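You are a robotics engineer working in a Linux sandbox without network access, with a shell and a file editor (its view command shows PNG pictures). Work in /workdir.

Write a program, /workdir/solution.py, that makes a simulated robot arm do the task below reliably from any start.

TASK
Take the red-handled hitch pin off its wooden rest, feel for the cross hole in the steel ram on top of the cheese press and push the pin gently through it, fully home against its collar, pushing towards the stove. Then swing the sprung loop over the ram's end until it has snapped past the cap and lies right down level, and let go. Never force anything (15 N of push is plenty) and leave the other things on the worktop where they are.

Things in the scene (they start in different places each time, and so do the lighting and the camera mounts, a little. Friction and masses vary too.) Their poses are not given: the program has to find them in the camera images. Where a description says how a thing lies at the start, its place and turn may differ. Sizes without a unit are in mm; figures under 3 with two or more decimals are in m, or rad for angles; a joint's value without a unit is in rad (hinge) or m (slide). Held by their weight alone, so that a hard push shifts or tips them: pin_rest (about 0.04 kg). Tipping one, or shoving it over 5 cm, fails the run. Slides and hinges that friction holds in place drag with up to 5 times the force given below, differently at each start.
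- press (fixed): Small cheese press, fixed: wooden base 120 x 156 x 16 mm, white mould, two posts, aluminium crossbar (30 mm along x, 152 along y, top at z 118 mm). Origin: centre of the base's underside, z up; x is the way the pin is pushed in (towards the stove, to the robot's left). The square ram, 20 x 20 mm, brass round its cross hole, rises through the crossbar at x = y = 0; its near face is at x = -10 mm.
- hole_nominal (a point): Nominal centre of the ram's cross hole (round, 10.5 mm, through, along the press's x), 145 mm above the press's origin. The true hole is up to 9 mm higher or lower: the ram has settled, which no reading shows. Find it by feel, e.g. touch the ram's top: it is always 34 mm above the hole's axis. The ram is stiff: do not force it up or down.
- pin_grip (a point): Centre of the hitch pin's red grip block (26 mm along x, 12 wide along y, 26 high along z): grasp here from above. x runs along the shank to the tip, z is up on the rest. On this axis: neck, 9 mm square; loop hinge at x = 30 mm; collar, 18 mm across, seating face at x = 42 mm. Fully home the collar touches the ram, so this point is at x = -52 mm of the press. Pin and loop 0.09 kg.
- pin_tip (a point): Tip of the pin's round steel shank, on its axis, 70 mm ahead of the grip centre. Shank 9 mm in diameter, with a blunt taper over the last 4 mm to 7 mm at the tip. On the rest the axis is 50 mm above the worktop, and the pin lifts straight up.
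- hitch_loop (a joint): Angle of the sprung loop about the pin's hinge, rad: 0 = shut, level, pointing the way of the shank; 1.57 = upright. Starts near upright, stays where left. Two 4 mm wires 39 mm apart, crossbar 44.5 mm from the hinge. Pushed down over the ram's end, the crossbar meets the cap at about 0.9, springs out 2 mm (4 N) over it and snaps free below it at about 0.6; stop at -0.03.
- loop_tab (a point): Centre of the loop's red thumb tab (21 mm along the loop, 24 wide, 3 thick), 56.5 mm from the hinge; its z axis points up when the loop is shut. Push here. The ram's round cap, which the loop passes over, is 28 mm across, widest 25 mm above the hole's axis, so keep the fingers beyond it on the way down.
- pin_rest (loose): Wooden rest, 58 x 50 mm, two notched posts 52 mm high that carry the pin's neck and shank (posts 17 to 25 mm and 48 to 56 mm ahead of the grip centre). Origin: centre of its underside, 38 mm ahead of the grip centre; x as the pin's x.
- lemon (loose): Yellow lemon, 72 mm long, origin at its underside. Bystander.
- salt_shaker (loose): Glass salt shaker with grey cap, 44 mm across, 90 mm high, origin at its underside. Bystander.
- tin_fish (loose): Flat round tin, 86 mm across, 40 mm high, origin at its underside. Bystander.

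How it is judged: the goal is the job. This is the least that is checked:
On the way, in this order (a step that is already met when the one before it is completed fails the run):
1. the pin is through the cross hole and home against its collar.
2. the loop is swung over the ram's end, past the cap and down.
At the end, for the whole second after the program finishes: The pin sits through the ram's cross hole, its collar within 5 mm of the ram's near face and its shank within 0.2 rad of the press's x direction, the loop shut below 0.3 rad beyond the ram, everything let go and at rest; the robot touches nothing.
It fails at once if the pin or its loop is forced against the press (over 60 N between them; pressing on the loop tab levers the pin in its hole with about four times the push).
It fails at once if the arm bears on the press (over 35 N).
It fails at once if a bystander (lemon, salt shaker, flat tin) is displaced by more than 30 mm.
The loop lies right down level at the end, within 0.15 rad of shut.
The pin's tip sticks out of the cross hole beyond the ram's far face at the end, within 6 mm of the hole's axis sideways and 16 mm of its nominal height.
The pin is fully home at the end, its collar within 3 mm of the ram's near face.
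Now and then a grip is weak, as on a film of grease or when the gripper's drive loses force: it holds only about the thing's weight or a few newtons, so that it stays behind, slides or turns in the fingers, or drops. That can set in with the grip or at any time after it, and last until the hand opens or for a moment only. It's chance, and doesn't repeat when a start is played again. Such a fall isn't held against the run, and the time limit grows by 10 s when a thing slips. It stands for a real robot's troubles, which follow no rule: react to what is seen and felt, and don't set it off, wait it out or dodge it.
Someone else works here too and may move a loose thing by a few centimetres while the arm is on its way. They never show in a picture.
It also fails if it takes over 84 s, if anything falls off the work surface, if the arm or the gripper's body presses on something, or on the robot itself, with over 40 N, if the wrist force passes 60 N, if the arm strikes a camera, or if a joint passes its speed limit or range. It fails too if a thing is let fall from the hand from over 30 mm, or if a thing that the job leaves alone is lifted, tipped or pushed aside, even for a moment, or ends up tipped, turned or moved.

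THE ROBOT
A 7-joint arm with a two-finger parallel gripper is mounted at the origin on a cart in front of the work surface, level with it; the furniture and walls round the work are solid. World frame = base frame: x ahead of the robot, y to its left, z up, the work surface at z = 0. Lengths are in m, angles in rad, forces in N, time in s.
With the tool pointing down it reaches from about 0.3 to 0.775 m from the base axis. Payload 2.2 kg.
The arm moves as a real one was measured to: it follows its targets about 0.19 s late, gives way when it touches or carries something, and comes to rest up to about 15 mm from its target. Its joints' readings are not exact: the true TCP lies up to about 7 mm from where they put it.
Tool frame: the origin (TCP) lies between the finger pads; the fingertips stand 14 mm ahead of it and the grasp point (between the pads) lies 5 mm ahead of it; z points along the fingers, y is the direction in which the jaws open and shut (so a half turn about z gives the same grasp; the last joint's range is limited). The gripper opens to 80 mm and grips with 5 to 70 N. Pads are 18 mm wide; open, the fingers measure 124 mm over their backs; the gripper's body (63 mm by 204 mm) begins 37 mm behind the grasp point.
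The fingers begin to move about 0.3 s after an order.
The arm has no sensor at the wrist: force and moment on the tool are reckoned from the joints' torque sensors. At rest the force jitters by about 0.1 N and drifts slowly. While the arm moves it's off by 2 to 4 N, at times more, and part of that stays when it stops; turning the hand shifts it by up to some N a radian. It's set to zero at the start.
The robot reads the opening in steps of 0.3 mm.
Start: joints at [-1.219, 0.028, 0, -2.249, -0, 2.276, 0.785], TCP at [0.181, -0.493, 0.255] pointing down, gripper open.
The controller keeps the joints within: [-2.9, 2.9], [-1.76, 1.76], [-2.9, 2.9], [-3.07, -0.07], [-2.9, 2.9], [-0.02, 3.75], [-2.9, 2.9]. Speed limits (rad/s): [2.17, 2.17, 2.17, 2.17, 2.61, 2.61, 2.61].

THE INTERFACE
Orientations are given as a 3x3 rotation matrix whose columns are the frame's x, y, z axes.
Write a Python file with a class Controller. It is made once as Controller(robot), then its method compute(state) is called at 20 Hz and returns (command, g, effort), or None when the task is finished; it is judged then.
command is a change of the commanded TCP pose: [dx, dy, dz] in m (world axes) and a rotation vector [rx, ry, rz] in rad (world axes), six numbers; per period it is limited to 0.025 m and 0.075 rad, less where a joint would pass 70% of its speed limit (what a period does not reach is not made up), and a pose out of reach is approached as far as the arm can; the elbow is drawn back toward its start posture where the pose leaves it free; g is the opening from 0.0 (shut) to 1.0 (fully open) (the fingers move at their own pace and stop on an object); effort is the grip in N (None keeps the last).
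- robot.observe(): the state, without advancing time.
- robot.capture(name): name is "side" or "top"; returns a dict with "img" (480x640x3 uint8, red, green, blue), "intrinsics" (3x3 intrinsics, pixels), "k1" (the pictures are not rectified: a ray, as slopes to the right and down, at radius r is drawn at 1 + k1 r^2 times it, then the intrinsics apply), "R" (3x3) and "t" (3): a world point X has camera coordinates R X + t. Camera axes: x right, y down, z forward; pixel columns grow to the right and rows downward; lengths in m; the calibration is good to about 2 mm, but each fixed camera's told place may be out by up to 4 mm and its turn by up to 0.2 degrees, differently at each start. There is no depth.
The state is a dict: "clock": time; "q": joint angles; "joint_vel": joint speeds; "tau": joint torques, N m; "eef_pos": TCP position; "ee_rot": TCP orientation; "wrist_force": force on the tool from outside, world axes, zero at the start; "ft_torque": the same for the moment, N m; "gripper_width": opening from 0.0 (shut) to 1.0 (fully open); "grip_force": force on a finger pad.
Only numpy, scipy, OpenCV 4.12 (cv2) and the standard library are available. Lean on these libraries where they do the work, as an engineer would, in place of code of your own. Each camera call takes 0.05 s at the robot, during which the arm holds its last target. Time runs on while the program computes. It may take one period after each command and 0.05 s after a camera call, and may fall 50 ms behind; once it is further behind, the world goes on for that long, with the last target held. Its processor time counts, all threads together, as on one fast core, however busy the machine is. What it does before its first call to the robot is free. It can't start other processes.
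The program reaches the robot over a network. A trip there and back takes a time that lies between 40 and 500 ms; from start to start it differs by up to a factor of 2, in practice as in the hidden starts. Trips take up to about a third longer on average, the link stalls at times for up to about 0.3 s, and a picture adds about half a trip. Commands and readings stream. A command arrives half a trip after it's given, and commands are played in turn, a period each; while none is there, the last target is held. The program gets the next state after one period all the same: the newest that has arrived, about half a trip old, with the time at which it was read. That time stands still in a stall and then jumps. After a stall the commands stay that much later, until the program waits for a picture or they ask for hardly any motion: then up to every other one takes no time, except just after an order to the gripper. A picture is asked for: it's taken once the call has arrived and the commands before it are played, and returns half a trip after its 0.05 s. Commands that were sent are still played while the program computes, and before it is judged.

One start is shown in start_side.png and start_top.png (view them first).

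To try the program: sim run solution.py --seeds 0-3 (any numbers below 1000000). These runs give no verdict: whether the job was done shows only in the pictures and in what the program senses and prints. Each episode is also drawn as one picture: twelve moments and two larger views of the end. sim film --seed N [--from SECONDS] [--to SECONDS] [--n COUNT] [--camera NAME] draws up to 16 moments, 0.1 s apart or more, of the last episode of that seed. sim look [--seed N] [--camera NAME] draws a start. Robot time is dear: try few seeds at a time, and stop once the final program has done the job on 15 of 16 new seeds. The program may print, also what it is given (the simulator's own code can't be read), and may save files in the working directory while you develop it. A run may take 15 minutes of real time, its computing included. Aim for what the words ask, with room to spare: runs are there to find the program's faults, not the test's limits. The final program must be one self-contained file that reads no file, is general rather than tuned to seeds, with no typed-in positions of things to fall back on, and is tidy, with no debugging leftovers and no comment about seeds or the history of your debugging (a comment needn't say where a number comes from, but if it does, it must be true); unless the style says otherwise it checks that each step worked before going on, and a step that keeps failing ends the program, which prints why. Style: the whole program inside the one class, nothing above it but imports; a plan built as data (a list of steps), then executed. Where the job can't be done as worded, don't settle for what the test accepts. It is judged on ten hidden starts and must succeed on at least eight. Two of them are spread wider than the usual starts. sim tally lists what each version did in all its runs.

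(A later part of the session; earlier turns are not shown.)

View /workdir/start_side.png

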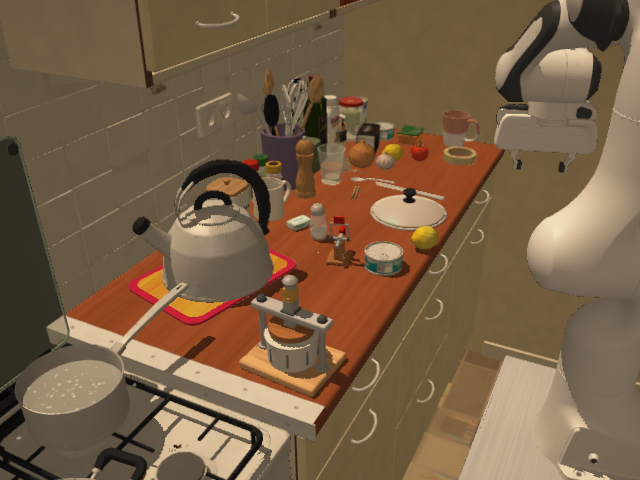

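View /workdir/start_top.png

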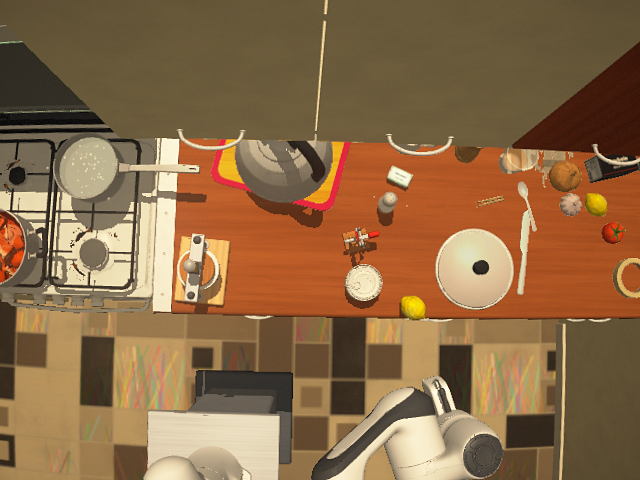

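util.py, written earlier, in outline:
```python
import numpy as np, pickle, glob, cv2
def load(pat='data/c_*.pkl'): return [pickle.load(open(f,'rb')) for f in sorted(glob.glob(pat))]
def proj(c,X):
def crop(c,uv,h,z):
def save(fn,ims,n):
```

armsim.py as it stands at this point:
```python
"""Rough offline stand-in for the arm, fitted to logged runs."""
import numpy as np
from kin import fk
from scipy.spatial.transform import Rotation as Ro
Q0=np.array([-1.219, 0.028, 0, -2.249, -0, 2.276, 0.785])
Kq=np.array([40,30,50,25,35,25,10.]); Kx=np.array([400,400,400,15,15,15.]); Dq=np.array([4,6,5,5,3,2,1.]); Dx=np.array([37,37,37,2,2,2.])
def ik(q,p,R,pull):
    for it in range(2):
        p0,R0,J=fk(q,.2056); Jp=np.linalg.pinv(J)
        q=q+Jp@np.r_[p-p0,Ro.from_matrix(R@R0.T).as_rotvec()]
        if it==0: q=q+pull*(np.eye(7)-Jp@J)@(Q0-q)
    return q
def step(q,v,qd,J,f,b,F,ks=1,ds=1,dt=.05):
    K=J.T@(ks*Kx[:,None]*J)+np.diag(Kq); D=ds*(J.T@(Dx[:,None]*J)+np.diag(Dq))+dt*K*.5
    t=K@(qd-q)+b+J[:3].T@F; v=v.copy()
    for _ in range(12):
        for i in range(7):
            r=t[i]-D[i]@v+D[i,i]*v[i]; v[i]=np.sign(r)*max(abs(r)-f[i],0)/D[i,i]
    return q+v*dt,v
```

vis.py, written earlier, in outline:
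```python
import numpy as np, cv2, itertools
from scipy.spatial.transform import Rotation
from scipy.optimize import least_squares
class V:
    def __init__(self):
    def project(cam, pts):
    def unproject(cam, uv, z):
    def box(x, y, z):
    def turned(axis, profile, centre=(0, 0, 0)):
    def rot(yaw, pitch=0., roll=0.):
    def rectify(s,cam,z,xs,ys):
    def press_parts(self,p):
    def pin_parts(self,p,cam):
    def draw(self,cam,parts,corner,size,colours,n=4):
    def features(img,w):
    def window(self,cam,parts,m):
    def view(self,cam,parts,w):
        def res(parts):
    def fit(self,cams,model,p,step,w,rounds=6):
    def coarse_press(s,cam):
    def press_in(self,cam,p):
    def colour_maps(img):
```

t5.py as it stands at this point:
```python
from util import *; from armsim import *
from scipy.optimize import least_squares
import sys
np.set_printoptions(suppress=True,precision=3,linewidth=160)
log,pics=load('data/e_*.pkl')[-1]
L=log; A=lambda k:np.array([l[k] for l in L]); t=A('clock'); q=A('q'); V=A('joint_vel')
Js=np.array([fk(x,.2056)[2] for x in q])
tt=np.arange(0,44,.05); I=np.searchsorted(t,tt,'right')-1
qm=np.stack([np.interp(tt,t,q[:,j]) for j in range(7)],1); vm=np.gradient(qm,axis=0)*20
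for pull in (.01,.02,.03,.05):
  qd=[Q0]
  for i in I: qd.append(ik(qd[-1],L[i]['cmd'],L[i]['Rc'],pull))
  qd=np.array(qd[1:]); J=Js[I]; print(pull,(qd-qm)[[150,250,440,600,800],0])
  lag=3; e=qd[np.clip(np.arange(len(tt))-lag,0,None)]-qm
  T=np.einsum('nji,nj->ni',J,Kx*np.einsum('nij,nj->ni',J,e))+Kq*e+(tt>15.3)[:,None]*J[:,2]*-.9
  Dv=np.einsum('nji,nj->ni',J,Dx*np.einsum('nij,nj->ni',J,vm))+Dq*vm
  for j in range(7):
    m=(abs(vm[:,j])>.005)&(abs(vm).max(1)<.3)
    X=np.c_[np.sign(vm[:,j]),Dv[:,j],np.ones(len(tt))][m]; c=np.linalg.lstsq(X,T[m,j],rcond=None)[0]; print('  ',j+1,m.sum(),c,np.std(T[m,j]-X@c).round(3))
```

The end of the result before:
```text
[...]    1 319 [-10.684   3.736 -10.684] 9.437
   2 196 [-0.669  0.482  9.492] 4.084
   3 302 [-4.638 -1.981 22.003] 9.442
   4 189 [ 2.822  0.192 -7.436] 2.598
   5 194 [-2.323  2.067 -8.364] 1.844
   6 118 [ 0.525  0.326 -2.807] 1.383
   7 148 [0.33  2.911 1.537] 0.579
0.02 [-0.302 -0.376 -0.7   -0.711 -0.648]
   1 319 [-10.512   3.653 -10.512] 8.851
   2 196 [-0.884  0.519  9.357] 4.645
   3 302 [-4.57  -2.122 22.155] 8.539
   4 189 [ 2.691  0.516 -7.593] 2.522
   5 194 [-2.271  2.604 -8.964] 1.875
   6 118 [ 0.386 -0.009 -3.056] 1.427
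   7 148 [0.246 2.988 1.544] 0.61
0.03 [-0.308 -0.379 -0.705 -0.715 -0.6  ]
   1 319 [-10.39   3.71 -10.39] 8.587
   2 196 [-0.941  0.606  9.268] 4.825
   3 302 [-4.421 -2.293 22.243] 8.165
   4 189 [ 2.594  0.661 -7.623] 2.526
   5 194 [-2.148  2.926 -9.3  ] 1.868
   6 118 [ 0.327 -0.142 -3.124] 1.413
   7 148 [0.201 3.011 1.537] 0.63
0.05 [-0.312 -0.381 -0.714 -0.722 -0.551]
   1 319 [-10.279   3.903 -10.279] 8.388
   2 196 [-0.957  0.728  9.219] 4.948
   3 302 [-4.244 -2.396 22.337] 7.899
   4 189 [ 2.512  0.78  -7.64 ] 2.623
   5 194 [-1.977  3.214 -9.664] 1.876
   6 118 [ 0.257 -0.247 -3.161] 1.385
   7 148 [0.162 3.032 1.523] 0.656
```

```bash
cd /workdir; sed -i 's/@(Q0-q)/@((Q0-q)*[0,0,1,0,0,0,0])/' armsim.py; sed -i 's/(.01,.02,.03,.05)/(.02,.04,.06,.1)/' t5.py; python3 t5.py; python3 -c "
from util import *
log,_=load('data/e_*.pkl')[-1]
for l in log[::25]: print(round(l['clock'],1),l['q'].round(3))"
```

```text
0.02 [-0.027  0.018  0.08   0.098  0.076]
   1 319 [0.772 0.882 0.772] 2.341
   2 196 [ 0.894  1.321 -0.973] 0.547
   3 302 [-0.081  1.635 -1.186] 3.071
   4 189 [0.806 1.008 0.401] 0.39
   5 194 [ 1.31   1.875 -0.985] 1.341
   6 118 [0.908 1.436 0.086] 0.176
   7 148 [0.175 1.147 0.037] 0.133
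0.04 [0.064 0.082 0.129 0.114 0.083]
   1 319 [1.725 0.873 1.725] 1.441
   2 196 [ 0.879  1.226 -0.89 ] 0.549
   3 302 [ 1.283  1.047 -2.9  ] 1.549
   4 189 [0.853 1.022 0.349] 0.398
   5 194 [1.31  1.562 0.909] 0.5
   6 118 [ 0.83   1.287 -0.072] 0.252
   7 148 [ 0.339  0.889 -0.141] 0.085
0.06 [0.103 0.095 0.144 0.116 0.087]
   1 319 [2.103 0.906 2.103] 1.063
   2 196 [ 0.903  1.223 -0.83 ] 0.558
   3 302 [ 1.804  1.043 -3.679] 1.019
   4 189 [0.743 1.153 0.217] 0.427
   5 194 [0.974 1.514 2.007] 0.535
   6 118 [ 0.777  1.234 -0.187] 0.218
   7 148 [ 0.427  0.819 -0.229] 0.085
0.1 [0.127 0.1   0.156 0.116 0.091]
   1 319 [2.399 0.984 2.399] 1.006
   2 196 [ 0.95   1.244 -0.746] 0.573
   3 302 [ 1.891  1.469 -4.618] 1.54
   4 189 [ 0.516  1.303 -0.003] 0.599
   5 194 [0.288 1.648 3.234] 0.882
   6 118 [ 0.771  1.291 -0.298] 0.177
   7 148 [ 0.506  0.807 -0.313] 0.127
0.0 [-1.219  0.03   0.    -2.25  -0.     2.276  0.785]
2.0 [-1.171  0.088  0.064 -2.249  0.003  2.365  0.335]
3.2 [-1.138  0.415  0.269 -1.954  0.08   2.34  -0.946]
4.5 [-1.001  0.745  0.29  -1.486 -0.018  2.03  -1.601]
5.7 [-0.934  0.747  0.207 -1.46   0.017  2.016 -1.634]
7.3 [-0.89   0.747  0.161 -1.483  0.056  2.024 -1.649]
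8.5 [-0.848  0.747  0.144 -1.621  0.082  2.161 -1.649]
9.8 [-0.836  0.747  0.13  -1.621  0.093  2.161 -1.65 ]
11.3 [-0.825  0.771  0.121 -1.627  0.099  2.191 -1.656]
12.6 [-0.823  0.772  0.118 -1.627  0.102  2.193 -1.657]
14.1 [-0.821  0.772  0.116 -1.627  0.104  2.193 -1.659]
15.3 [-0.821  0.772  0.116 -1.627  0.105  2.193 -1.659]
16.6 [-0.821  0.625  0.114 -1.627  0.111  2.073 -1.659]
18.1 [-0.797  0.593  0.113 -1.685  0.137  2.083 -1.614]
19.4 [-0.565  0.275  0.183 -2.238  0.31   2.435 -1.134]
20.6 [-0.527  0.245  0.182 -2.284  0.335  2.468 -1.08 ]
21.9 [-0.499  0.226  0.158 -2.293  0.342  2.468 -1.079]
23.4 [-0.482  0.222  0.14  -2.296  0.347  2.468 -1.079]
24.7 [-0.482  0.222  0.119 -2.296  0.347  2.468 -1.083]
25.9 [-0.479  0.222  0.114 -2.296  0.347  2.468 -1.087]
27.2 [-0.458  0.222  0.114 -2.296  0.353  2.468 -1.087]
28.4 [-0.456  0.222  0.114 -2.296  0.354  2.468 -1.087]
29.7 [-0.455  0.224  0.114 -2.278  0.354  2.468 -1.083]
30.9 [-0.455  0.225  0.114 -2.278  0.354  2.468 -1.083]
32.2 [-0.455  0.222  0.114 -2.295  0.354  2.468 -1.083]
33.4 [-0.454  0.206  0.113 -2.297  0.354  2.468 -1.083]
34.7 [-0.447  0.189  0.105 -2.298  0.354  2.454 -1.081]
35.9 [-0.445  0.189  0.103 -2.309  0.355  2.454 -1.081]
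37.2 [-0.444  0.195  0.103 -2.311  0.357  2.454 -1.081]
38.4 [-0.431  0.116  0.092 -2.289  0.357  2.377 -1.053]
39.7 [-0.373  0.116  0.092 -2.289  0.357  2.377 -0.996]
40.9 [-0.362  0.109  0.088 -2.281  0.357  2.377 -0.987]
42.5 [-0.352  0.109  0.078 -2.282  0.357  2.377 -0.987]
43.7 [-0.349  0.126  0.075 -2.283  0.357  2.377 -0.987]
45.0 [-0.348  0.132  0.075 -2.284  0.357  2.381 -0.987]
46.2 [-0.347  0.133  0.075 -2.286  0.357  2.388 -0.987]
47.8 [-0.347  0.125  0.075 -2.284  0.357  2.388 -0.987]
49.1 [-0.347  0.058  0.063 -2.368  0.357  2.383 -0.988]
50.3 [-0.34   0.146  0.063 -2.397  0.393  2.496 -1.038]
51.6 [-0.338  0.146  0.063 -2.396  0.393  2.496 -1.038]
52.8 [-0.338  0.151  0.063 -2.383  0.393  2.496 -1.038]
54.1 [-0.338  0.175  0.063 -2.351  0.393  2.496 -1.038]
55.3 [-0.338  0.189  0.065 -2.341  0.393  2.496 -1.038]
56.9 [-0.343  0.191  0.07  -2.338  0.393  2.494 -1.038]
```

```bash
cd /workdir; sed -i 's/\[0,0,1,0,0,0,0\]/[0,1,1,1,1,1,0]/' armsim.py; sed -i 's/(.02,.04,.06,.1)/(.02,.03,.04,.05,.07)/' t5.py; python3 t5.py
```

```text
0.02 [ 0.005  0.009 -0.001  0.007  0.005]
   1 319 [0.023 1.213 0.023] 0.523
   2 196 [ 0.929  1.329 -1.073] 0.556
   3 302 [0.733 0.357 1.083] 0.481
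   4 189 [0.803 1.009 0.504] 0.376
   5 194 [ 1.179  1.477 -0.693] 0.424
   6 118 [0.868 1.339 0.152] 0.135
   7 148 [0.276 1.155 0.055] 0.056
0.03 [0.037 0.018 0.018 0.014 0.016]
   1 319 [0.409 1.176 0.409] 0.341
   2 196 [ 0.919  1.324 -1.083] 0.561
   3 302 [1.126 0.549 0.268] 0.403
   4 189 [0.791 1.027 0.49 ] 0.378
   5 194 [0.957 1.447 0.163] 0.086
   6 118 [0.847 1.314 0.123] 0.136
   7 148 [ 0.348  1.087 -0.023] 0.029
0.04 [0.051 0.019 0.031 0.016 0.023]
   1 319 [0.621 1.157 0.621] 0.413
   2 196 [ 0.921  1.325 -1.079] 0.561
   3 302 [ 1.196  0.879 -0.325] 0.825
   4 189 [0.748 1.058 0.451] 0.393
   5 194 [0.677 1.513 0.75 ] 0.344
   6 118 [0.841 1.319 0.099] 0.123
   7 148 [ 0.391  1.065 -0.071] 0.046
0.05 [0.057 0.019 0.04  0.016 0.029]
   1 319 [0.753 1.147 0.753] 0.524
   2 196 [ 0.927  1.327 -1.069] 0.558
   3 302 [ 1.16   1.184 -0.763] 1.148
   4 189 [0.703 1.081 0.41 ] 0.416
   5 194 [0.415 1.579 1.179] 0.509
   6 118 [0.845 1.334 0.081] 0.109
   7 148 [ 0.417  1.064 -0.101] 0.068
0.07 [0.061 0.019 0.051 0.015 0.037]
   1 319 [0.901 1.147 0.901] 0.696
   2 196 [ 0.943  1.332 -1.045] 0.556
   3 302 [ 1.047  1.584 -1.319] 1.566
   4 189 [0.63  1.106 0.344] 0.469
   5 194 [-0.005  1.658  1.758] 0.683
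   6 118 [0.857 1.366 0.058] 0.091
   7 148 [ 0.444  1.083 -0.136] 0.099
```

```bash
cd /workdir; cat > t6.py <<'E'
from util import *; from armsim import *
import sys
np.set_printoptions(suppress=True,precision=2,linewidth=160)
def rot(y,p=0,r=0): return Ro.from_euler('ZYX',[y,p,r]).as_matrix()
def run(seed,al=.8,eps=.001,k=.15,kr=.03,show=False,D=3):
    rg=np.random.default_rng(seed); f0=np.array([.7,.9,.9,.8,.95,.85,.33]); f=f0*rg.uniform(.75,1.3,7); b=np.array([0,-1.2,0,.6,0,.1,0])*rg.uniform(.3,1.5)
    yaw=1.57+rg.uniform(-.4,.4); F=rot(yaw); R=rot(yaw,-.25,np.pi); o=np.array([.53,0,.145]); c=R.T@F@[.07,0,-.01]
    way=[((-100,0,50),0),((-10,0,55),1.),((-10,0,55),1),((10,0,50),.8),((10,0,50),.8),((10,0,38),1.2),((10,0,48),.5),((2,24,48),.8),((2,24,2),1),((2,24,2),.5),((2,14.5,2),1),((2,20,0),.4),((-18,20,0),.7),((-18,0,0),.7),((-18,0,0),1.2),((18,0,0),3),((18,0,0),1)]
    ref=[]
    for (a,_),(e,T) in zip(way,way[1:]):
        u=np.arange(1,int(T*20)+1)/int(T*20); u=u*u*(3-2*u) if T<1.15 else u; ref+=list(o+(np.array(a)+u[:,None]*(np.array(e)-a))/1000@F.T)
    q=np.array([-.4,.2,.1,-2.3,.35,2.4,-1.]); 
    for i in range(80): q=ik(q,ref[0]-R@c,R,.03)
    qd=q.copy(); v=np.zeros(7); s=np.zeros(7); corr=np.zeros(6); last=np.r_[ref[0],0,0,0]; ym=last.copy(); hist=[last]*10; Q=[q]*2; C=[qd]*(2+seed%2); out=[]
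    for r in ref:
        p,Rm,J=fk(Q[-2],.2056); tip=p+Rm@c; meas=np.r_[tip,Ro.from_matrix(Rm@R.T).as_rotvec()]
        y0=ym; ym=ym+(hist[-D]-ym)*.28; sp=np.linalg.norm(ym[:3]-y0[:3])*20
        corr+=(ym-meas-corr)*np.r_[k,k,k,kr,kr,kr]/(1+(sp/.03)**2)
        tgt=np.r_[r,0,0,0]+corr; hist.append(tgt); d=tgt-last; last=tgt
        d[:3]-=np.cross(d[3:],R@c)
        s=np.clip(s+np.linalg.pinv(J)@d/eps,-1,1)
        K=J.T@(Kx[:,None]*J)+np.diag(Kq); off=J@np.linalg.solve(K,al*f0*s)
        Rt=Ro.from_rotvec(tgt[3:]).as_matrix()@R
        qd=ik(qd,tgt[:3]-Rt@c+off[:3],Ro.from_rotvec(off[3:]).as_matrix()@Rt,.03); C.append(qd)
        q,v=step(q,v,C.pop(0),J,f,b,np.zeros(3),ds=1.2); Q.append(q); out.append(np.r_[(tip-o)@F*1000,meas[3:]@F*1000])
    out=np.array(out); ref=(np.array(ref)-o)@F*1000
    e=out[:,:3]-np.roll(ref,6,0)
    if show: plot('a.png',np.arange(len(ref))/20,[('x',out[:,:3].clip(-30,60)),('e',e.clip(-4,4)),('r',out[:,3:])])
    i=np.flatnonzero((np.arange(len(ref))>len(ref)-90)&(out[:,0]>-10))[0]
    return np.r_[np.hypot(*out[i,1:3]),np.hypot(*out[i:,1:3].T).max(),np.hypot(*e[92,:2]),abs(out[i,3:]).max()]
if __name__=='__main__':
  for kw in [dict(al=0),dict(al=.6),dict(),dict(al=1),dict(eps=.0003),dict(eps=.003),dict(k=.25),dict(k=.08),dict(kr=0),dict(kr=.1)]:
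    r=np.array([run(s,**kw) for s in range(8)]); print(kw,r.mean(0),r.max(0))
  run(1,show=True)
E
python3 t6.py
```

View /workdir/a.png

```text
{'al': 0} [ 1.07  2.43  1.37 13.07] [ 2.31  3.65  1.51 16.53]
{'al': 0.6} [1.45 1.8  1.05 4.17] [2.56 2.66 1.79 7.44]
{} [0.79 0.96 0.66 3.69] [2.04 2.04 1.43 6.33]
{'al': 1} [0.62 0.65 0.82 2.87] [1.84 1.84 2.07 4.56]
{'eps': 0.0003} [0.8  0.96 1.12 3.92] [1.98 2.01 1.83 7.09]
{'eps': 0.003} [0.77 0.93 0.65 3.43] [1.9  1.9  1.16 5.07]
{'k': 0.25} [0.68 0.84 0.73 3.74] [1.41 1.44 1.77 6.51]
{'k': 0.08} [0.99 1.19 1.06 3.58] [2.06 2.27 1.7  6.31]
{'kr': 0} [0.64 0.85 0.67 5.82] [ 1.86  1.86  1.49 10.1 ]
{'kr': 0.1} [0.72 0.87 0.63 4.15] [1.84 1.84 1.42 5.7 ]
```

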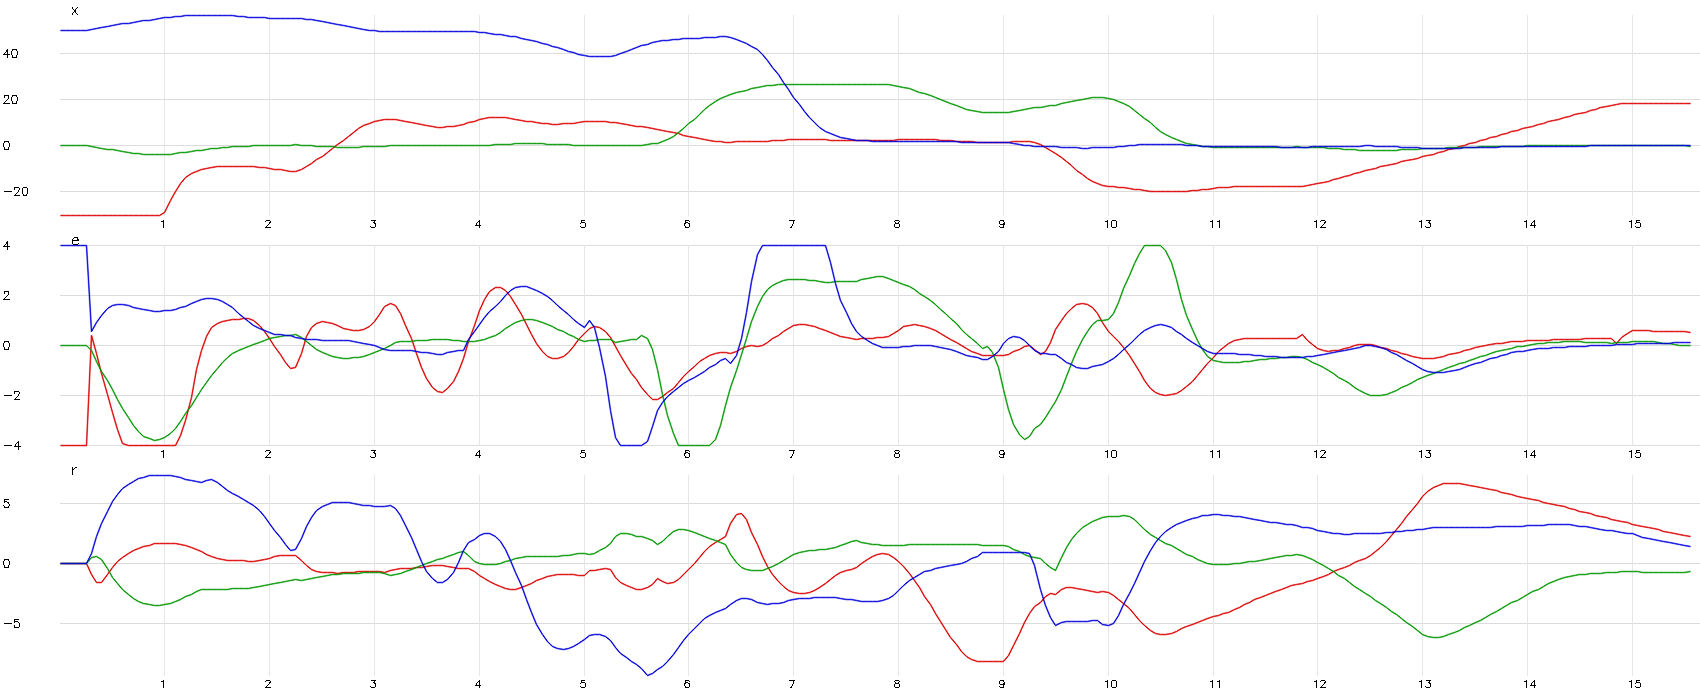

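```bash
cd /workdir; cat > t7.py <<'E'
from util import *; from vis import *; import time
np.set_printoptions(suppress=True,precision=4,linewidth=160)
log,pics=load('data/e_*.pkl')[-1]; v=V()
v.pin_body[4]=("steel", v.turned(1, [(-21, 2.5), (21, 2.5)], (30, 0, 0)))
v.pin_body+=[("steel", v.turned(1, [(s*17, 4), (s*22, 4)], (30, 0, 0))) for s in(-1,1)]
d=pics[0]; M=lambda p,c:v.press_parts(p)
b=v.coarse_press(d['top']);P,e=v.fit([d['top']],M,[*b[1:],.145],[.001,.001,.015,0],.9)
q,s=v.press_in(d['side'],P); q[3]=.15; q,_=v.fit([d['side']],M,q,[.001,.001,.015,.001],.9); print(P,q)
Rt=v.rot(0,-.25,np.pi); off=np.array([-.001,0,.004])-.005*Rt[:,2]
def fingers(p0,R):
    out=[]
    for s in(-1,1):
        out+=[('pad',v.box((-8.5,8.5),(s*6,s*10),(-3,14))),('hand',v.box((-9,9),(s*10,s*15),(-3,14))),('hand',np.r_[v.box((-9,9),(s*8,s*17),(-3,)),v.box((-10,10),(s*10,s*30),(-32,))])]
    return [(m,x@R.T+p0) for m,x in out]
ims=[]
for d in pics[4:]:
    c=d['side']; st=d['st']; R=st['ee_rot']@Rt.T; g=st['eef_pos']-R@off; ang=Rotation.from_matrix(R).as_euler('ZYX')
    def model(x,c):
        sh=x[0]*c['R'][0]+x[1]*c['R'][1]
        parts=v.pin_parts(np.r_[g+sh,ang+[0,x[2],0],x[3]],c)+fingers(st['eef_pos']+sh,st['ee_rot'])
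        return sorted(parts,key=lambda part:-part[1].mean(0)@c['R'][2])
    for w in (.1,.5):
        t=time.process_time()
        x=np.array([0,0,0,1.45]); parts=model(x,c); lo,size=v.window(c,parts,2)
        T=v.draw(c,parts,lo,size,{'red':(255,0,0,255),'steel':(0,255,0,255),'pad':(0,255,0,255),'hand':(0,255,0,255)})
        red,grey=v.colour_maps(c['img'][lo[1]-12:lo[1]+size[1]+12,lo[0]-12:lo[0]+size[0]+12])
        sc=cv2.matchTemplate(red,T[...,0]-T[...,0].mean(),cv2.TM_CCORR)+.3*cv2.matchTemplate(grey-.5,T[...,1].copy(),cv2.TM_CCORR)
        x[:2]=(np.array(cv2.minMaxLoc(sc)[3])-12)*(c['R'][2]@g+c['t'][2])/640; x0=x.copy()
        x,e=v.fit([c],model,x,[.001,.001,.03,.03],w,10); print(d['tag'],x0,x,e,time.process_time()-t)
    im=crop(c,proj(c,g+R[:,0]*.02+[0,0,.015]),35,8); u=np.round(proj(c,g+R[:,0]*.02+[0,0,.015]))-35; im2=im.copy()
    for m,pts in model(x,c): cv2.polylines(im2,[cv2.convexHull(((proj(c,pts)-u+.5)*8).astype(np.int32))],True,(0,255,0) if m in('red','steel') else (0,100,255),1)
    ims.append(im2)
    tip=g+x[0]*c['R'][0]+x[1]*c['R'][1]+.07*v.rot(*(ang+[0,x[2],0]))[:,0]; print('   tip in press (side)',(tip-[q[0],q[1],q[3]])@v.rot(q[2])*1000, 'ray',c['R'][2]@v.rot(q[2]))
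save('a.png',ims,3)
E
python3 t7.py
```

View /workdir/a.png

```text
[ 0.5341 -0.0555  1.2299  0.145 ] [ 0.5245 -0.0441  1.2297  0.1506]
lift [-0.0045  0.0158  0.      1.45  ] [-0.0007  0.0094 -0.0439  1.1601] 0.037669353 0.05695798199999991
lift [-0.0045  0.0158  0.      1.45  ] [-0.0007  0.0092 -0.0377  1.1655] 0.039415732 0.0361666650000001
   tip in press (side) [-285.7111  -73.511   -15.7344] ray [-0.6095 -0.6317 -0.4791]
carry [0.0019 0.0097 0.     1.45  ] [ 0.0048  0.0091 -0.0128  1.2081] 0.046463024 0.03725959400000001
carry [0.0019 0.0097 0.     1.45  ] [ 0.0048  0.009  -0.0096  1.2091] 0.04799578 0.03141023200000004
   tip in press (side) [-37.8054  -5.625  -13.5906] ray [-0.6095 -0.6317 -0.4791]
over [0.     0.0111 0.     1.45  ] [ 0.0048  0.0088 -0.0039  1.2251] 0.04431604 0.043975297000000024
over [0.     0.0111 0.     1.45  ] [ 0.0047  0.0088 -0.0029  1.226 ] 0.04646856 0.0443371669999999
   tip in press (side) [ 1.5813 -8.7816 43.9477] ray [-0.6095 -0.6317 -0.4791]
ptop [-0.0019  0.013   0.      1.45  ] [ 0.0044  0.0092 -0.0354  1.216 ] 0.04912615 0.06068187199999997
ptop [-0.0019  0.013   0.      1.45  ] [ 0.0043  0.0094 -0.0398  1.212 ] 0.05166946 0.046893319000000044
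   tip in press (side) [ 1.8471 -5.8941 32.1505] ray [-0.6095 -0.6317 -0.4791]
pside [0.0019 0.0113 0.     1.45  ] [0.0055 0.0087 0.0019 1.2232] 0.044343725 0.03282963200000011
pside [0.0019 0.0113 0.     1.45  ] [0.0055 0.0088 0.0002 1.2223] 0.046757013 0.0380485450000001
   tip in press (side) [ -5.2531   5.5994 -12.7471] ray [-0.6095 -0.6317 -0.4791]
```

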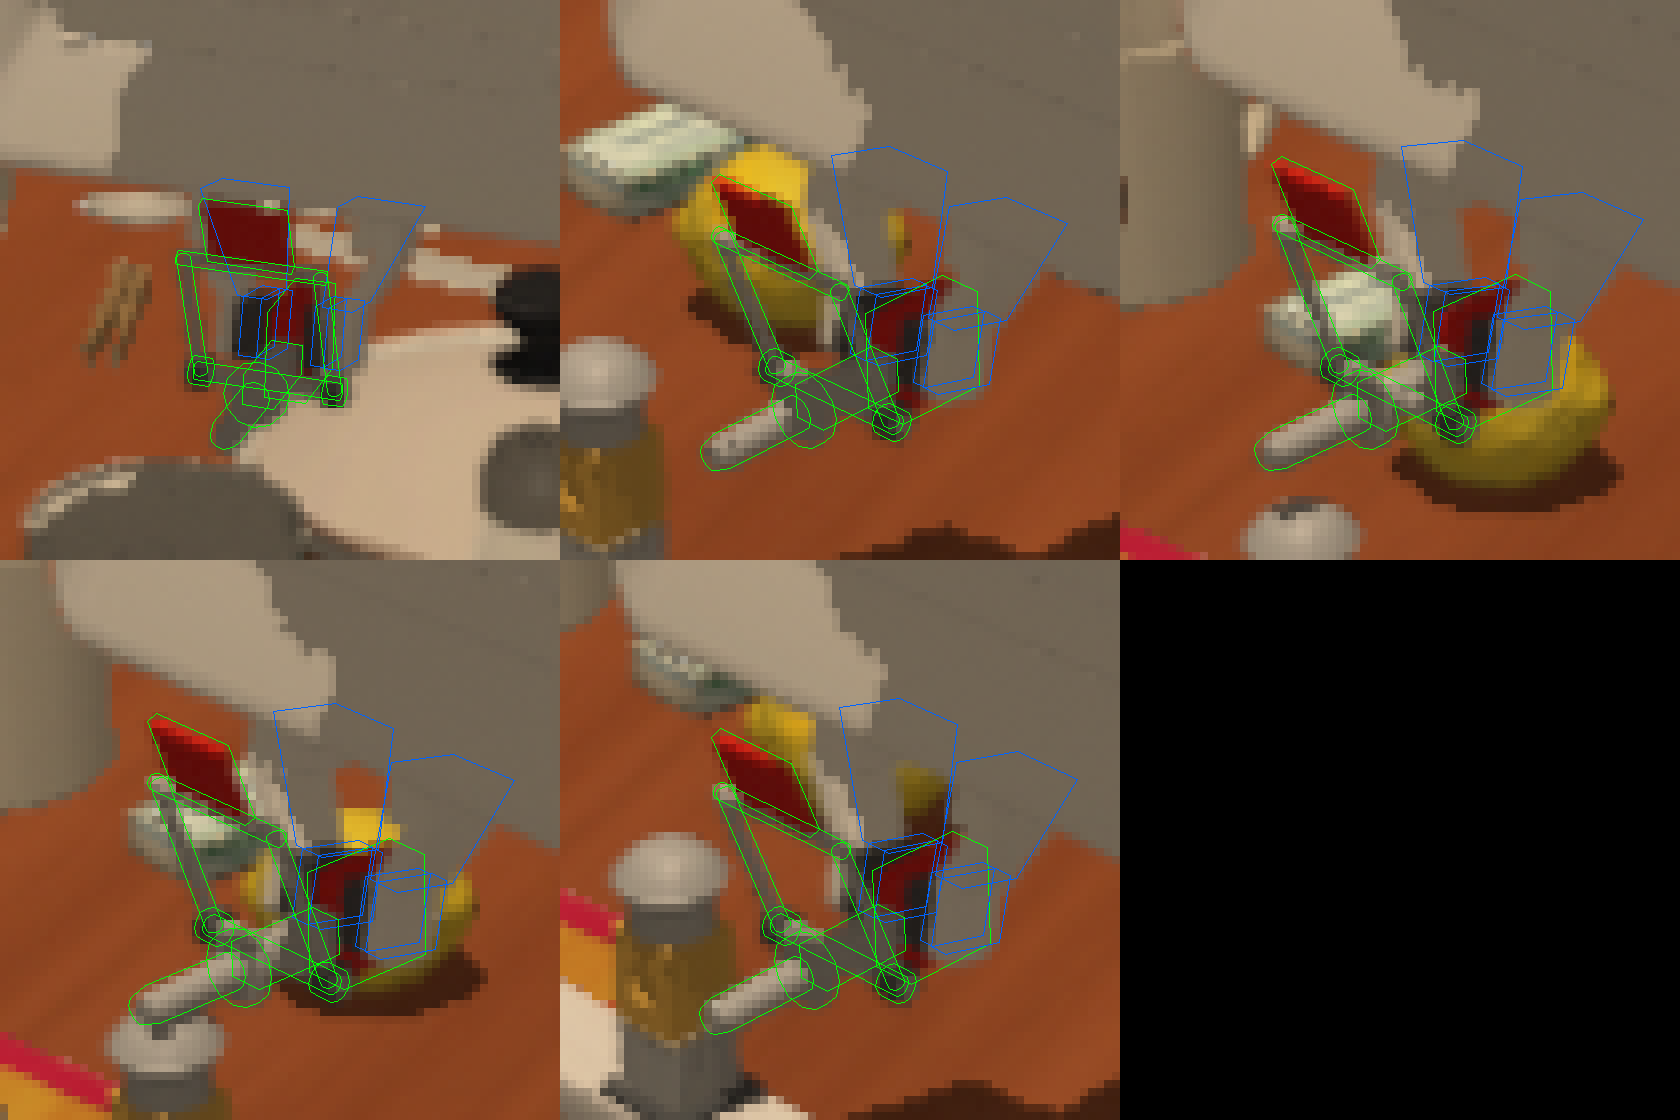

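```bash
cd /workdir; sim look --seed 100 --camera top; for s in $(seq 101 147); do sim look --seed $s --camera top >/dev/null & [ $((s%4)) = 0 ] && wait; done; wait; ls pics | head -5; sim tally; python3 -c "
from util import *
fs=sorted(glob.glob('pics/look*'));ims=[cv2.imread(f)[...,::-1] for f in fs];print(ims[0].shape)
save('a.png',[i[150:330,150:470] for i in ims],6)"
```

View /workdir/a.png

```text
picture: /workdir/pics/look_1.png
film_13_0.png
look_1.png
look_10.png
look_11.png
look_12.png
version 1, cap.py: 12 runs, on seeds 0-11; peak wrist force 0 N, highest fall 0 mm, largest shift of a thing to be left alone 0 mm
version 2, exp.py: 1 runs, on seeds 0; peak wrist force 7 N, highest fall 0 mm, largest shift of a thing to be left alone 3 mm
The program as it stands hasn't run.
(480, 640, 3)
```

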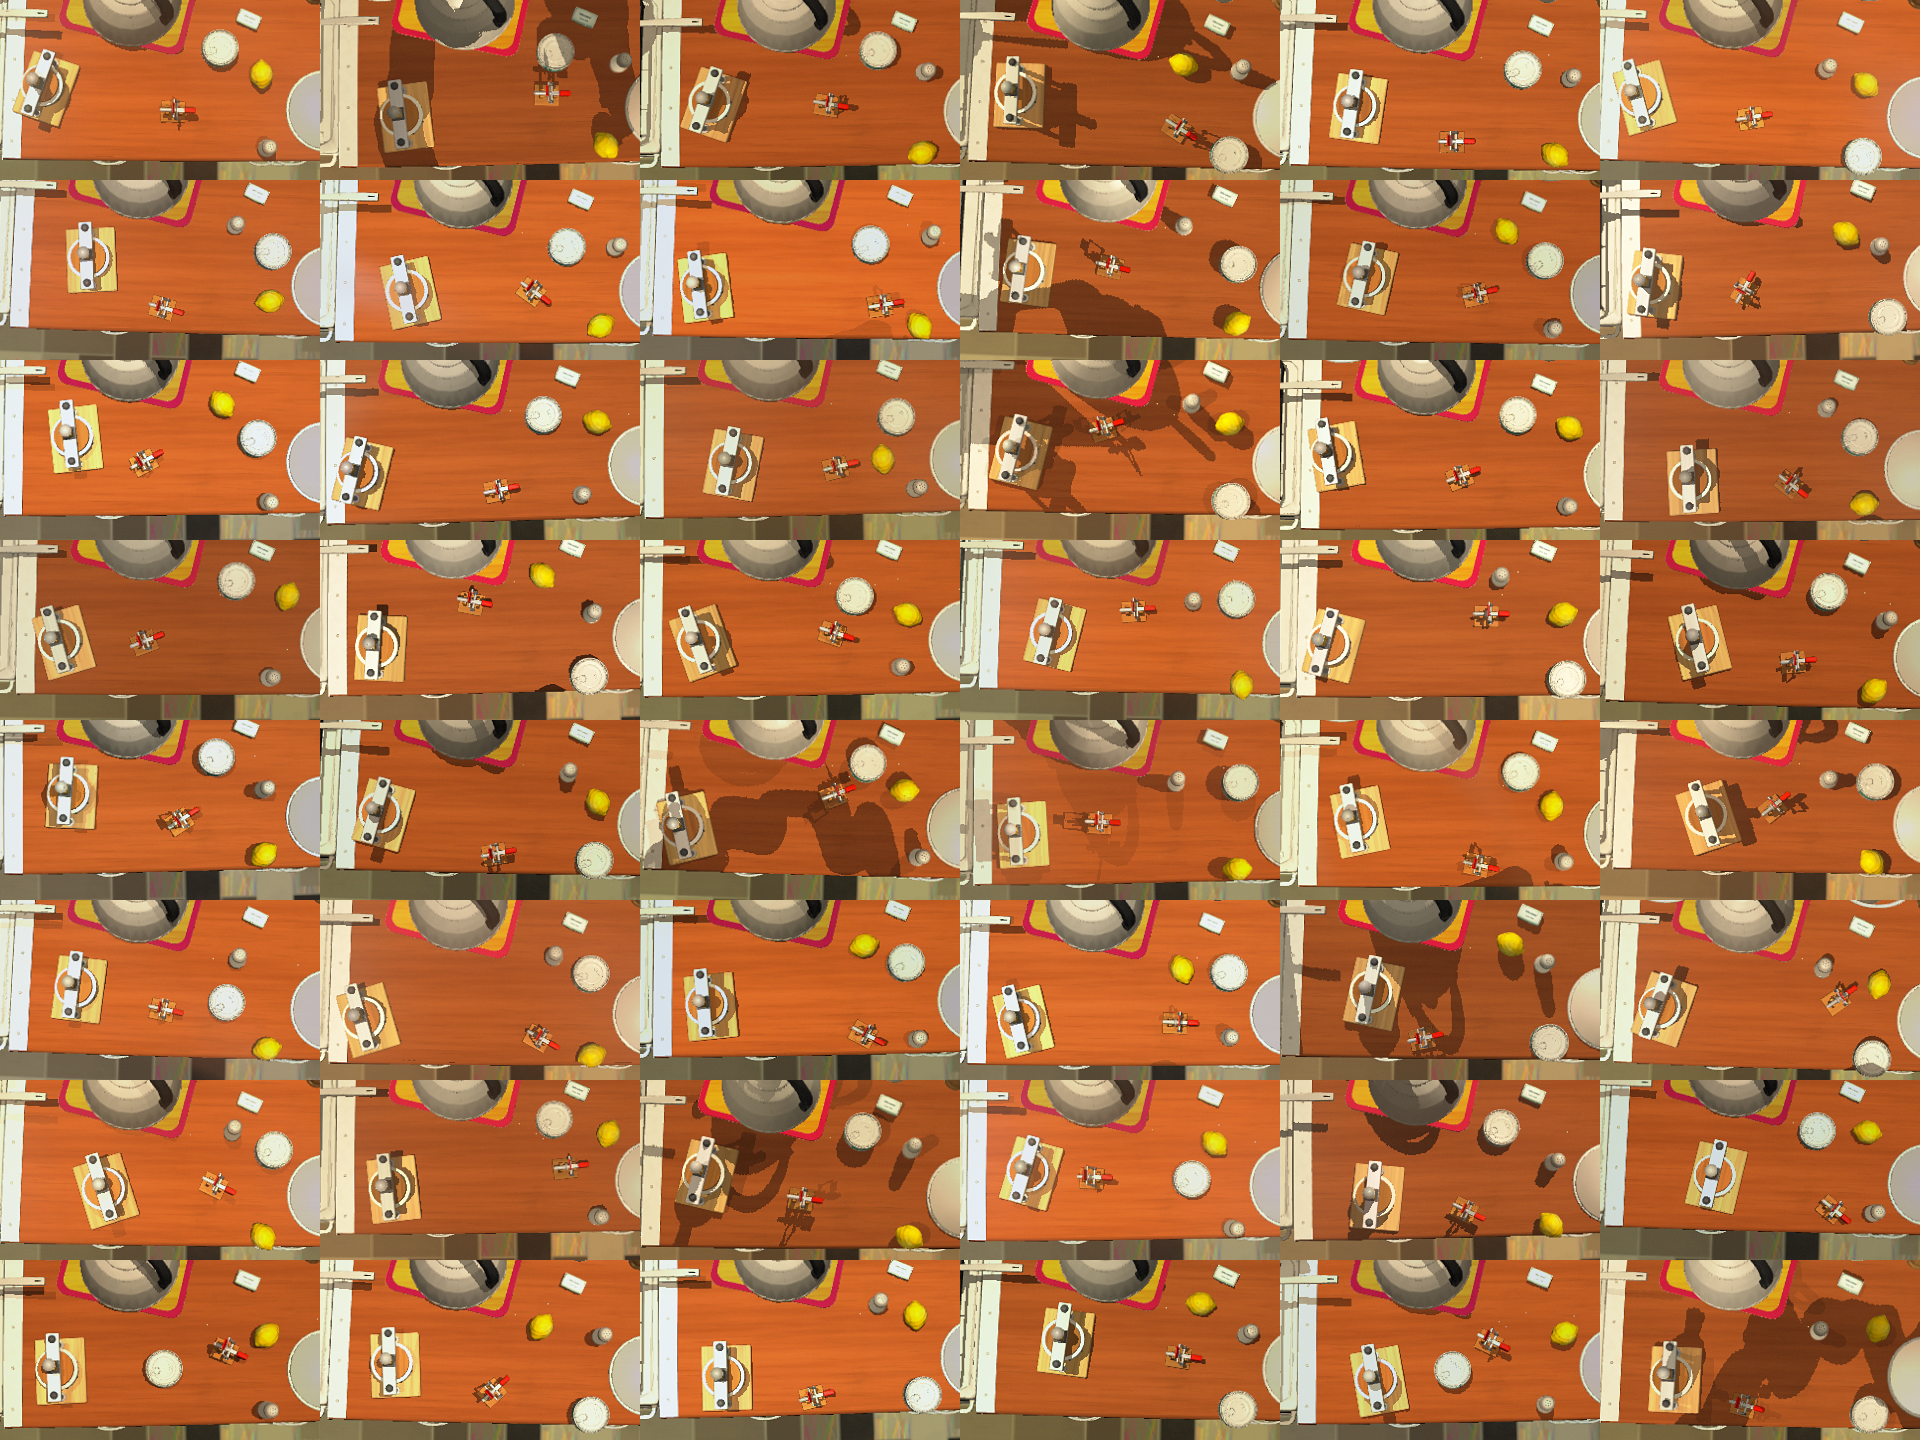

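```bash
cd /workdir; cat > t8.py <<'E'
from util import *; from vis import *
np.set_printoptions(suppress=True,precision=3,linewidth=160)
log,pics=load('data/e_*.pkl')[-1]; v=V()
a,b=pics[0],pics[-1]
ims=[crop(x['top'],(385,265),60,5) for x in(a,b)]+[cv2.absdiff(*[crop(x['top'],(385,265),60,5) for x in(a,b)])]
for n,uv,h,z in(('top',(285,180),100,3),('side',(215,240),100,3)):
    c=a[n]; im=crop(c,uv,h,z)
    for zz,r in((.01,.115),(.05,.11),(.09,.095),(.13,.065),(.15,.04)):
        t=np.linspace(0,6.3,50); P=np.c_[.77+r*np.cos(t),-.13+r*np.sin(t),t*0+zz]
        cv2.polylines(im,[((proj(c,P)-np.array(uv)+h+.5)*z).astype(np.int32)],True,(0,255,0))
    ims.append(im)
save('a.png',ims,3)
c=dict(a['top'])
for f in sorted(glob.glob('pics/look*')):
    c['img']=cv2.imread(f)[...,::-1].copy(); b=v.coarse_pin(c); print(f,np.array(v.coarse_press(c)),np.array(b[0]),np.array([x[0] for x in b[1:2]]))
E
python3 t8.py
```

View /workdir/a.png

```text
pics/look_1.png [2.321 0.568 0.079 1.251] [ 0.998  0.512 -0.259  1.56 ] []
pics/look_10.png [ 1.508  0.499 -0.011  1.731] [ 1.     0.552 -0.385  1.56 ] [0.194]
pics/look_11.png [2.178 0.529 0.016 1.251] [ 1.     0.521 -0.289  1.38 ] [0.167]
pics/look_12.png [1.874 0.55  0.049 1.571] [ 1.     0.454 -0.354  1.02 ] [0.115]
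pics/look_13.png [2.813 0.52  0.004 1.411] [ 0.929  0.441 -0.257  1.56 ] [0.064]
pics/look_14.png [2.011 0.544 0.085 1.891] [ 0.995  0.502 -0.206  1.74 ] [0.158]
pics/look_15.png [ 2.356  0.583 -0.029  1.651] [ 0.926  0.463 -0.232  1.32 ] [0.02]
pics/look_16.png [ 2.724  0.508 -0.023  1.811] [ 0.929  0.49  -0.34   0.96 ] [0.112]
pics/look_17.png [2.365 0.52  0.034 1.731] [ 1.     0.485 -0.416  1.74 ] [0.096]
pics/look_18.png [1.262 0.556 0.031 1.491] [ 1.     0.56  -0.201  1.32 ] [0.068]
pics/look_19.png [ 1.85   0.541 -0.02   1.331] [ 1.     0.512 -0.309  1.8  ] [0.099]
pics/look_2.png [ 1.448  0.766 -0.425  1.571] [ 1.     0.543 -0.169  2.64 ] [0.018]
pics/look_20.png [ 2.341  0.763 -0.389  1.571] [ 0.929  0.55  -0.185  2.04 ] [0.098]
pics/look_21.png [1.975 0.505 0.088 1.331] [ 1.     0.474 -0.266  1.8  ] [0.116]
pics/look_22.png [ 2.55   0.526 -0.032  1.411] [ 0.978  0.529 -0.311  1.8  ] [-0.005]
pics/look_23.png [2.069 0.553 0.046 1.331] [ 0.929  0.622 -0.186  1.86 ] [0.054]
pics/look_24.png [1.918 0.547 0.061 1.731] [ 0.927  0.512 -0.271  1.92 ] [0.121]
pics/look_25.png [ 1.45   0.49  -0.035  1.651] [ 0.996  0.459 -0.288  0.9  ] [0.097]
pics/look_26.png [ 1.682  0.763 -0.422  1.571] [ 0.912  0.545 -0.186  1.92 ] [0.098]
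pics/look_27.png [2.067 0.517 0.046 1.571] [ 0.995  0.619 -0.206  1.38 ] [0.034]
pics/look_28.png [1.959 0.529 0.04  1.971] [ 1.     0.542 -0.302  1.26 ] [0.141]
pics/look_29.png [ 2.306  0.55  -0.032  1.331] [ 1.     0.609 -0.258  1.62 ] [0.076]
pics/look_3.png [ 1.473  0.766 -0.428  1.571] [ 1.     0.596 -0.336  1.56 ] [0.196]
pics/look_30.png [ 1.769  0.532 -0.05   1.811] [ 1.     0.49  -0.306  1.68 ] [0.2]
pics/look_31.png [2.688 0.595 0.019 1.571] [ 1.     0.555 -0.267  2.16 ] [0.096]
pics/look_32.png [1.793 0.55  0.04  1.331] [ 0.929  0.465 -0.26   1.74 ] [0.24]
pics/look_33.png [ 1.52   0.76  -0.389  1.571] [ 0.964  0.609 -0.305  1.92 ] [-0.007]
pics/look_34.png [1.153 0.505 0.04  1.651] [ 0.995  0.529 -0.179  1.5  ] [0.128]
pics/look_35.png [2.529 0.535 0.004 1.731] [ 0.92   0.426 -0.312  1.32 ] [0.192]
pics/look_36.png [ 1.972  0.544 -0.068  1.891] [ 0.998  0.59  -0.247  2.28 ] []
pics/look_37.png [2.04  0.562 0.004 1.491] [ 0.996  0.507 -0.231  1.38 ] [0.056]
pics/look_38.png [1.354 0.49  0.076 1.891] [ 1.     0.432 -0.359  1.08 ] [0.066]
pics/look_39.png [3.191 0.523 0.022 1.651] [ 1.     0.441 -0.372  1.08 ] []
pics/look_4.png [2.616 0.487 0.04  1.811] [ 0.999  0.483 -0.357  1.5  ] []
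pics/look_40.png [ 1.862  0.55  -0.035  1.411] [ 0.929  0.455 -0.185  1.8  ] [0.115]
pics/look_41.png [1.963 0.517 0.04  1.251] [ 0.929  0.56  -0.401  2.16 ] [0.037]
pics/look_42.png [ 2.86   0.514 -0.062  1.891] [ 0.997  0.511 -0.351  1.14 ] [0.068]
pics/look_43.png [ 1.271  0.766 -0.407  1.571] [ 0.999  0.572 -0.428  1.68 ] [0.004]
pics/look_44.png [1.835 0.55  0.031 1.331] [ 1.     0.489 -0.23   1.44 ] [0.215]
pics/look_45.png [2.341 0.553 0.019 1.331] [ 0.804  0.541 -0.16   1.56 ] [0.077]
pics/look_46.png [ 1.699  0.496 -0.044  1.491] [ 0.992  0.451 -0.281  1.14 ] [0.168]
pics/look_47.png [ 3.003  0.544 -0.089  1.331] [ 1.     0.446 -0.386  0.9  ] [0.032]
pics/look_48.png [3.131 0.514 0.043 1.651] [ 0.929  0.546 -0.378  1.14 ] [0.16]
pics/look_5.png [2.124 0.526 0.01  1.651] [ 0.925  0.488 -0.246  2.28 ] [-0.007]
pics/look_6.png [ 2.42   0.496 -0.017  1.571] [ 0.882  0.461 -0.255  1.86 ] [0.278]
pics/look_7.png [ 1.957  0.58  -0.059  1.411] [ 0.929  0.541 -0.365  1.38 ] [0.002]
pics/look_8.png [ 2.498  0.49  -0.044  1.731] [ 0.927  0.565 -0.338  1.14 ] [0.272]
pics/look_9.png [1.68  0.496 0.01  1.491] [ 0.835  0.424 -0.188  1.32 ] [0.178]
```

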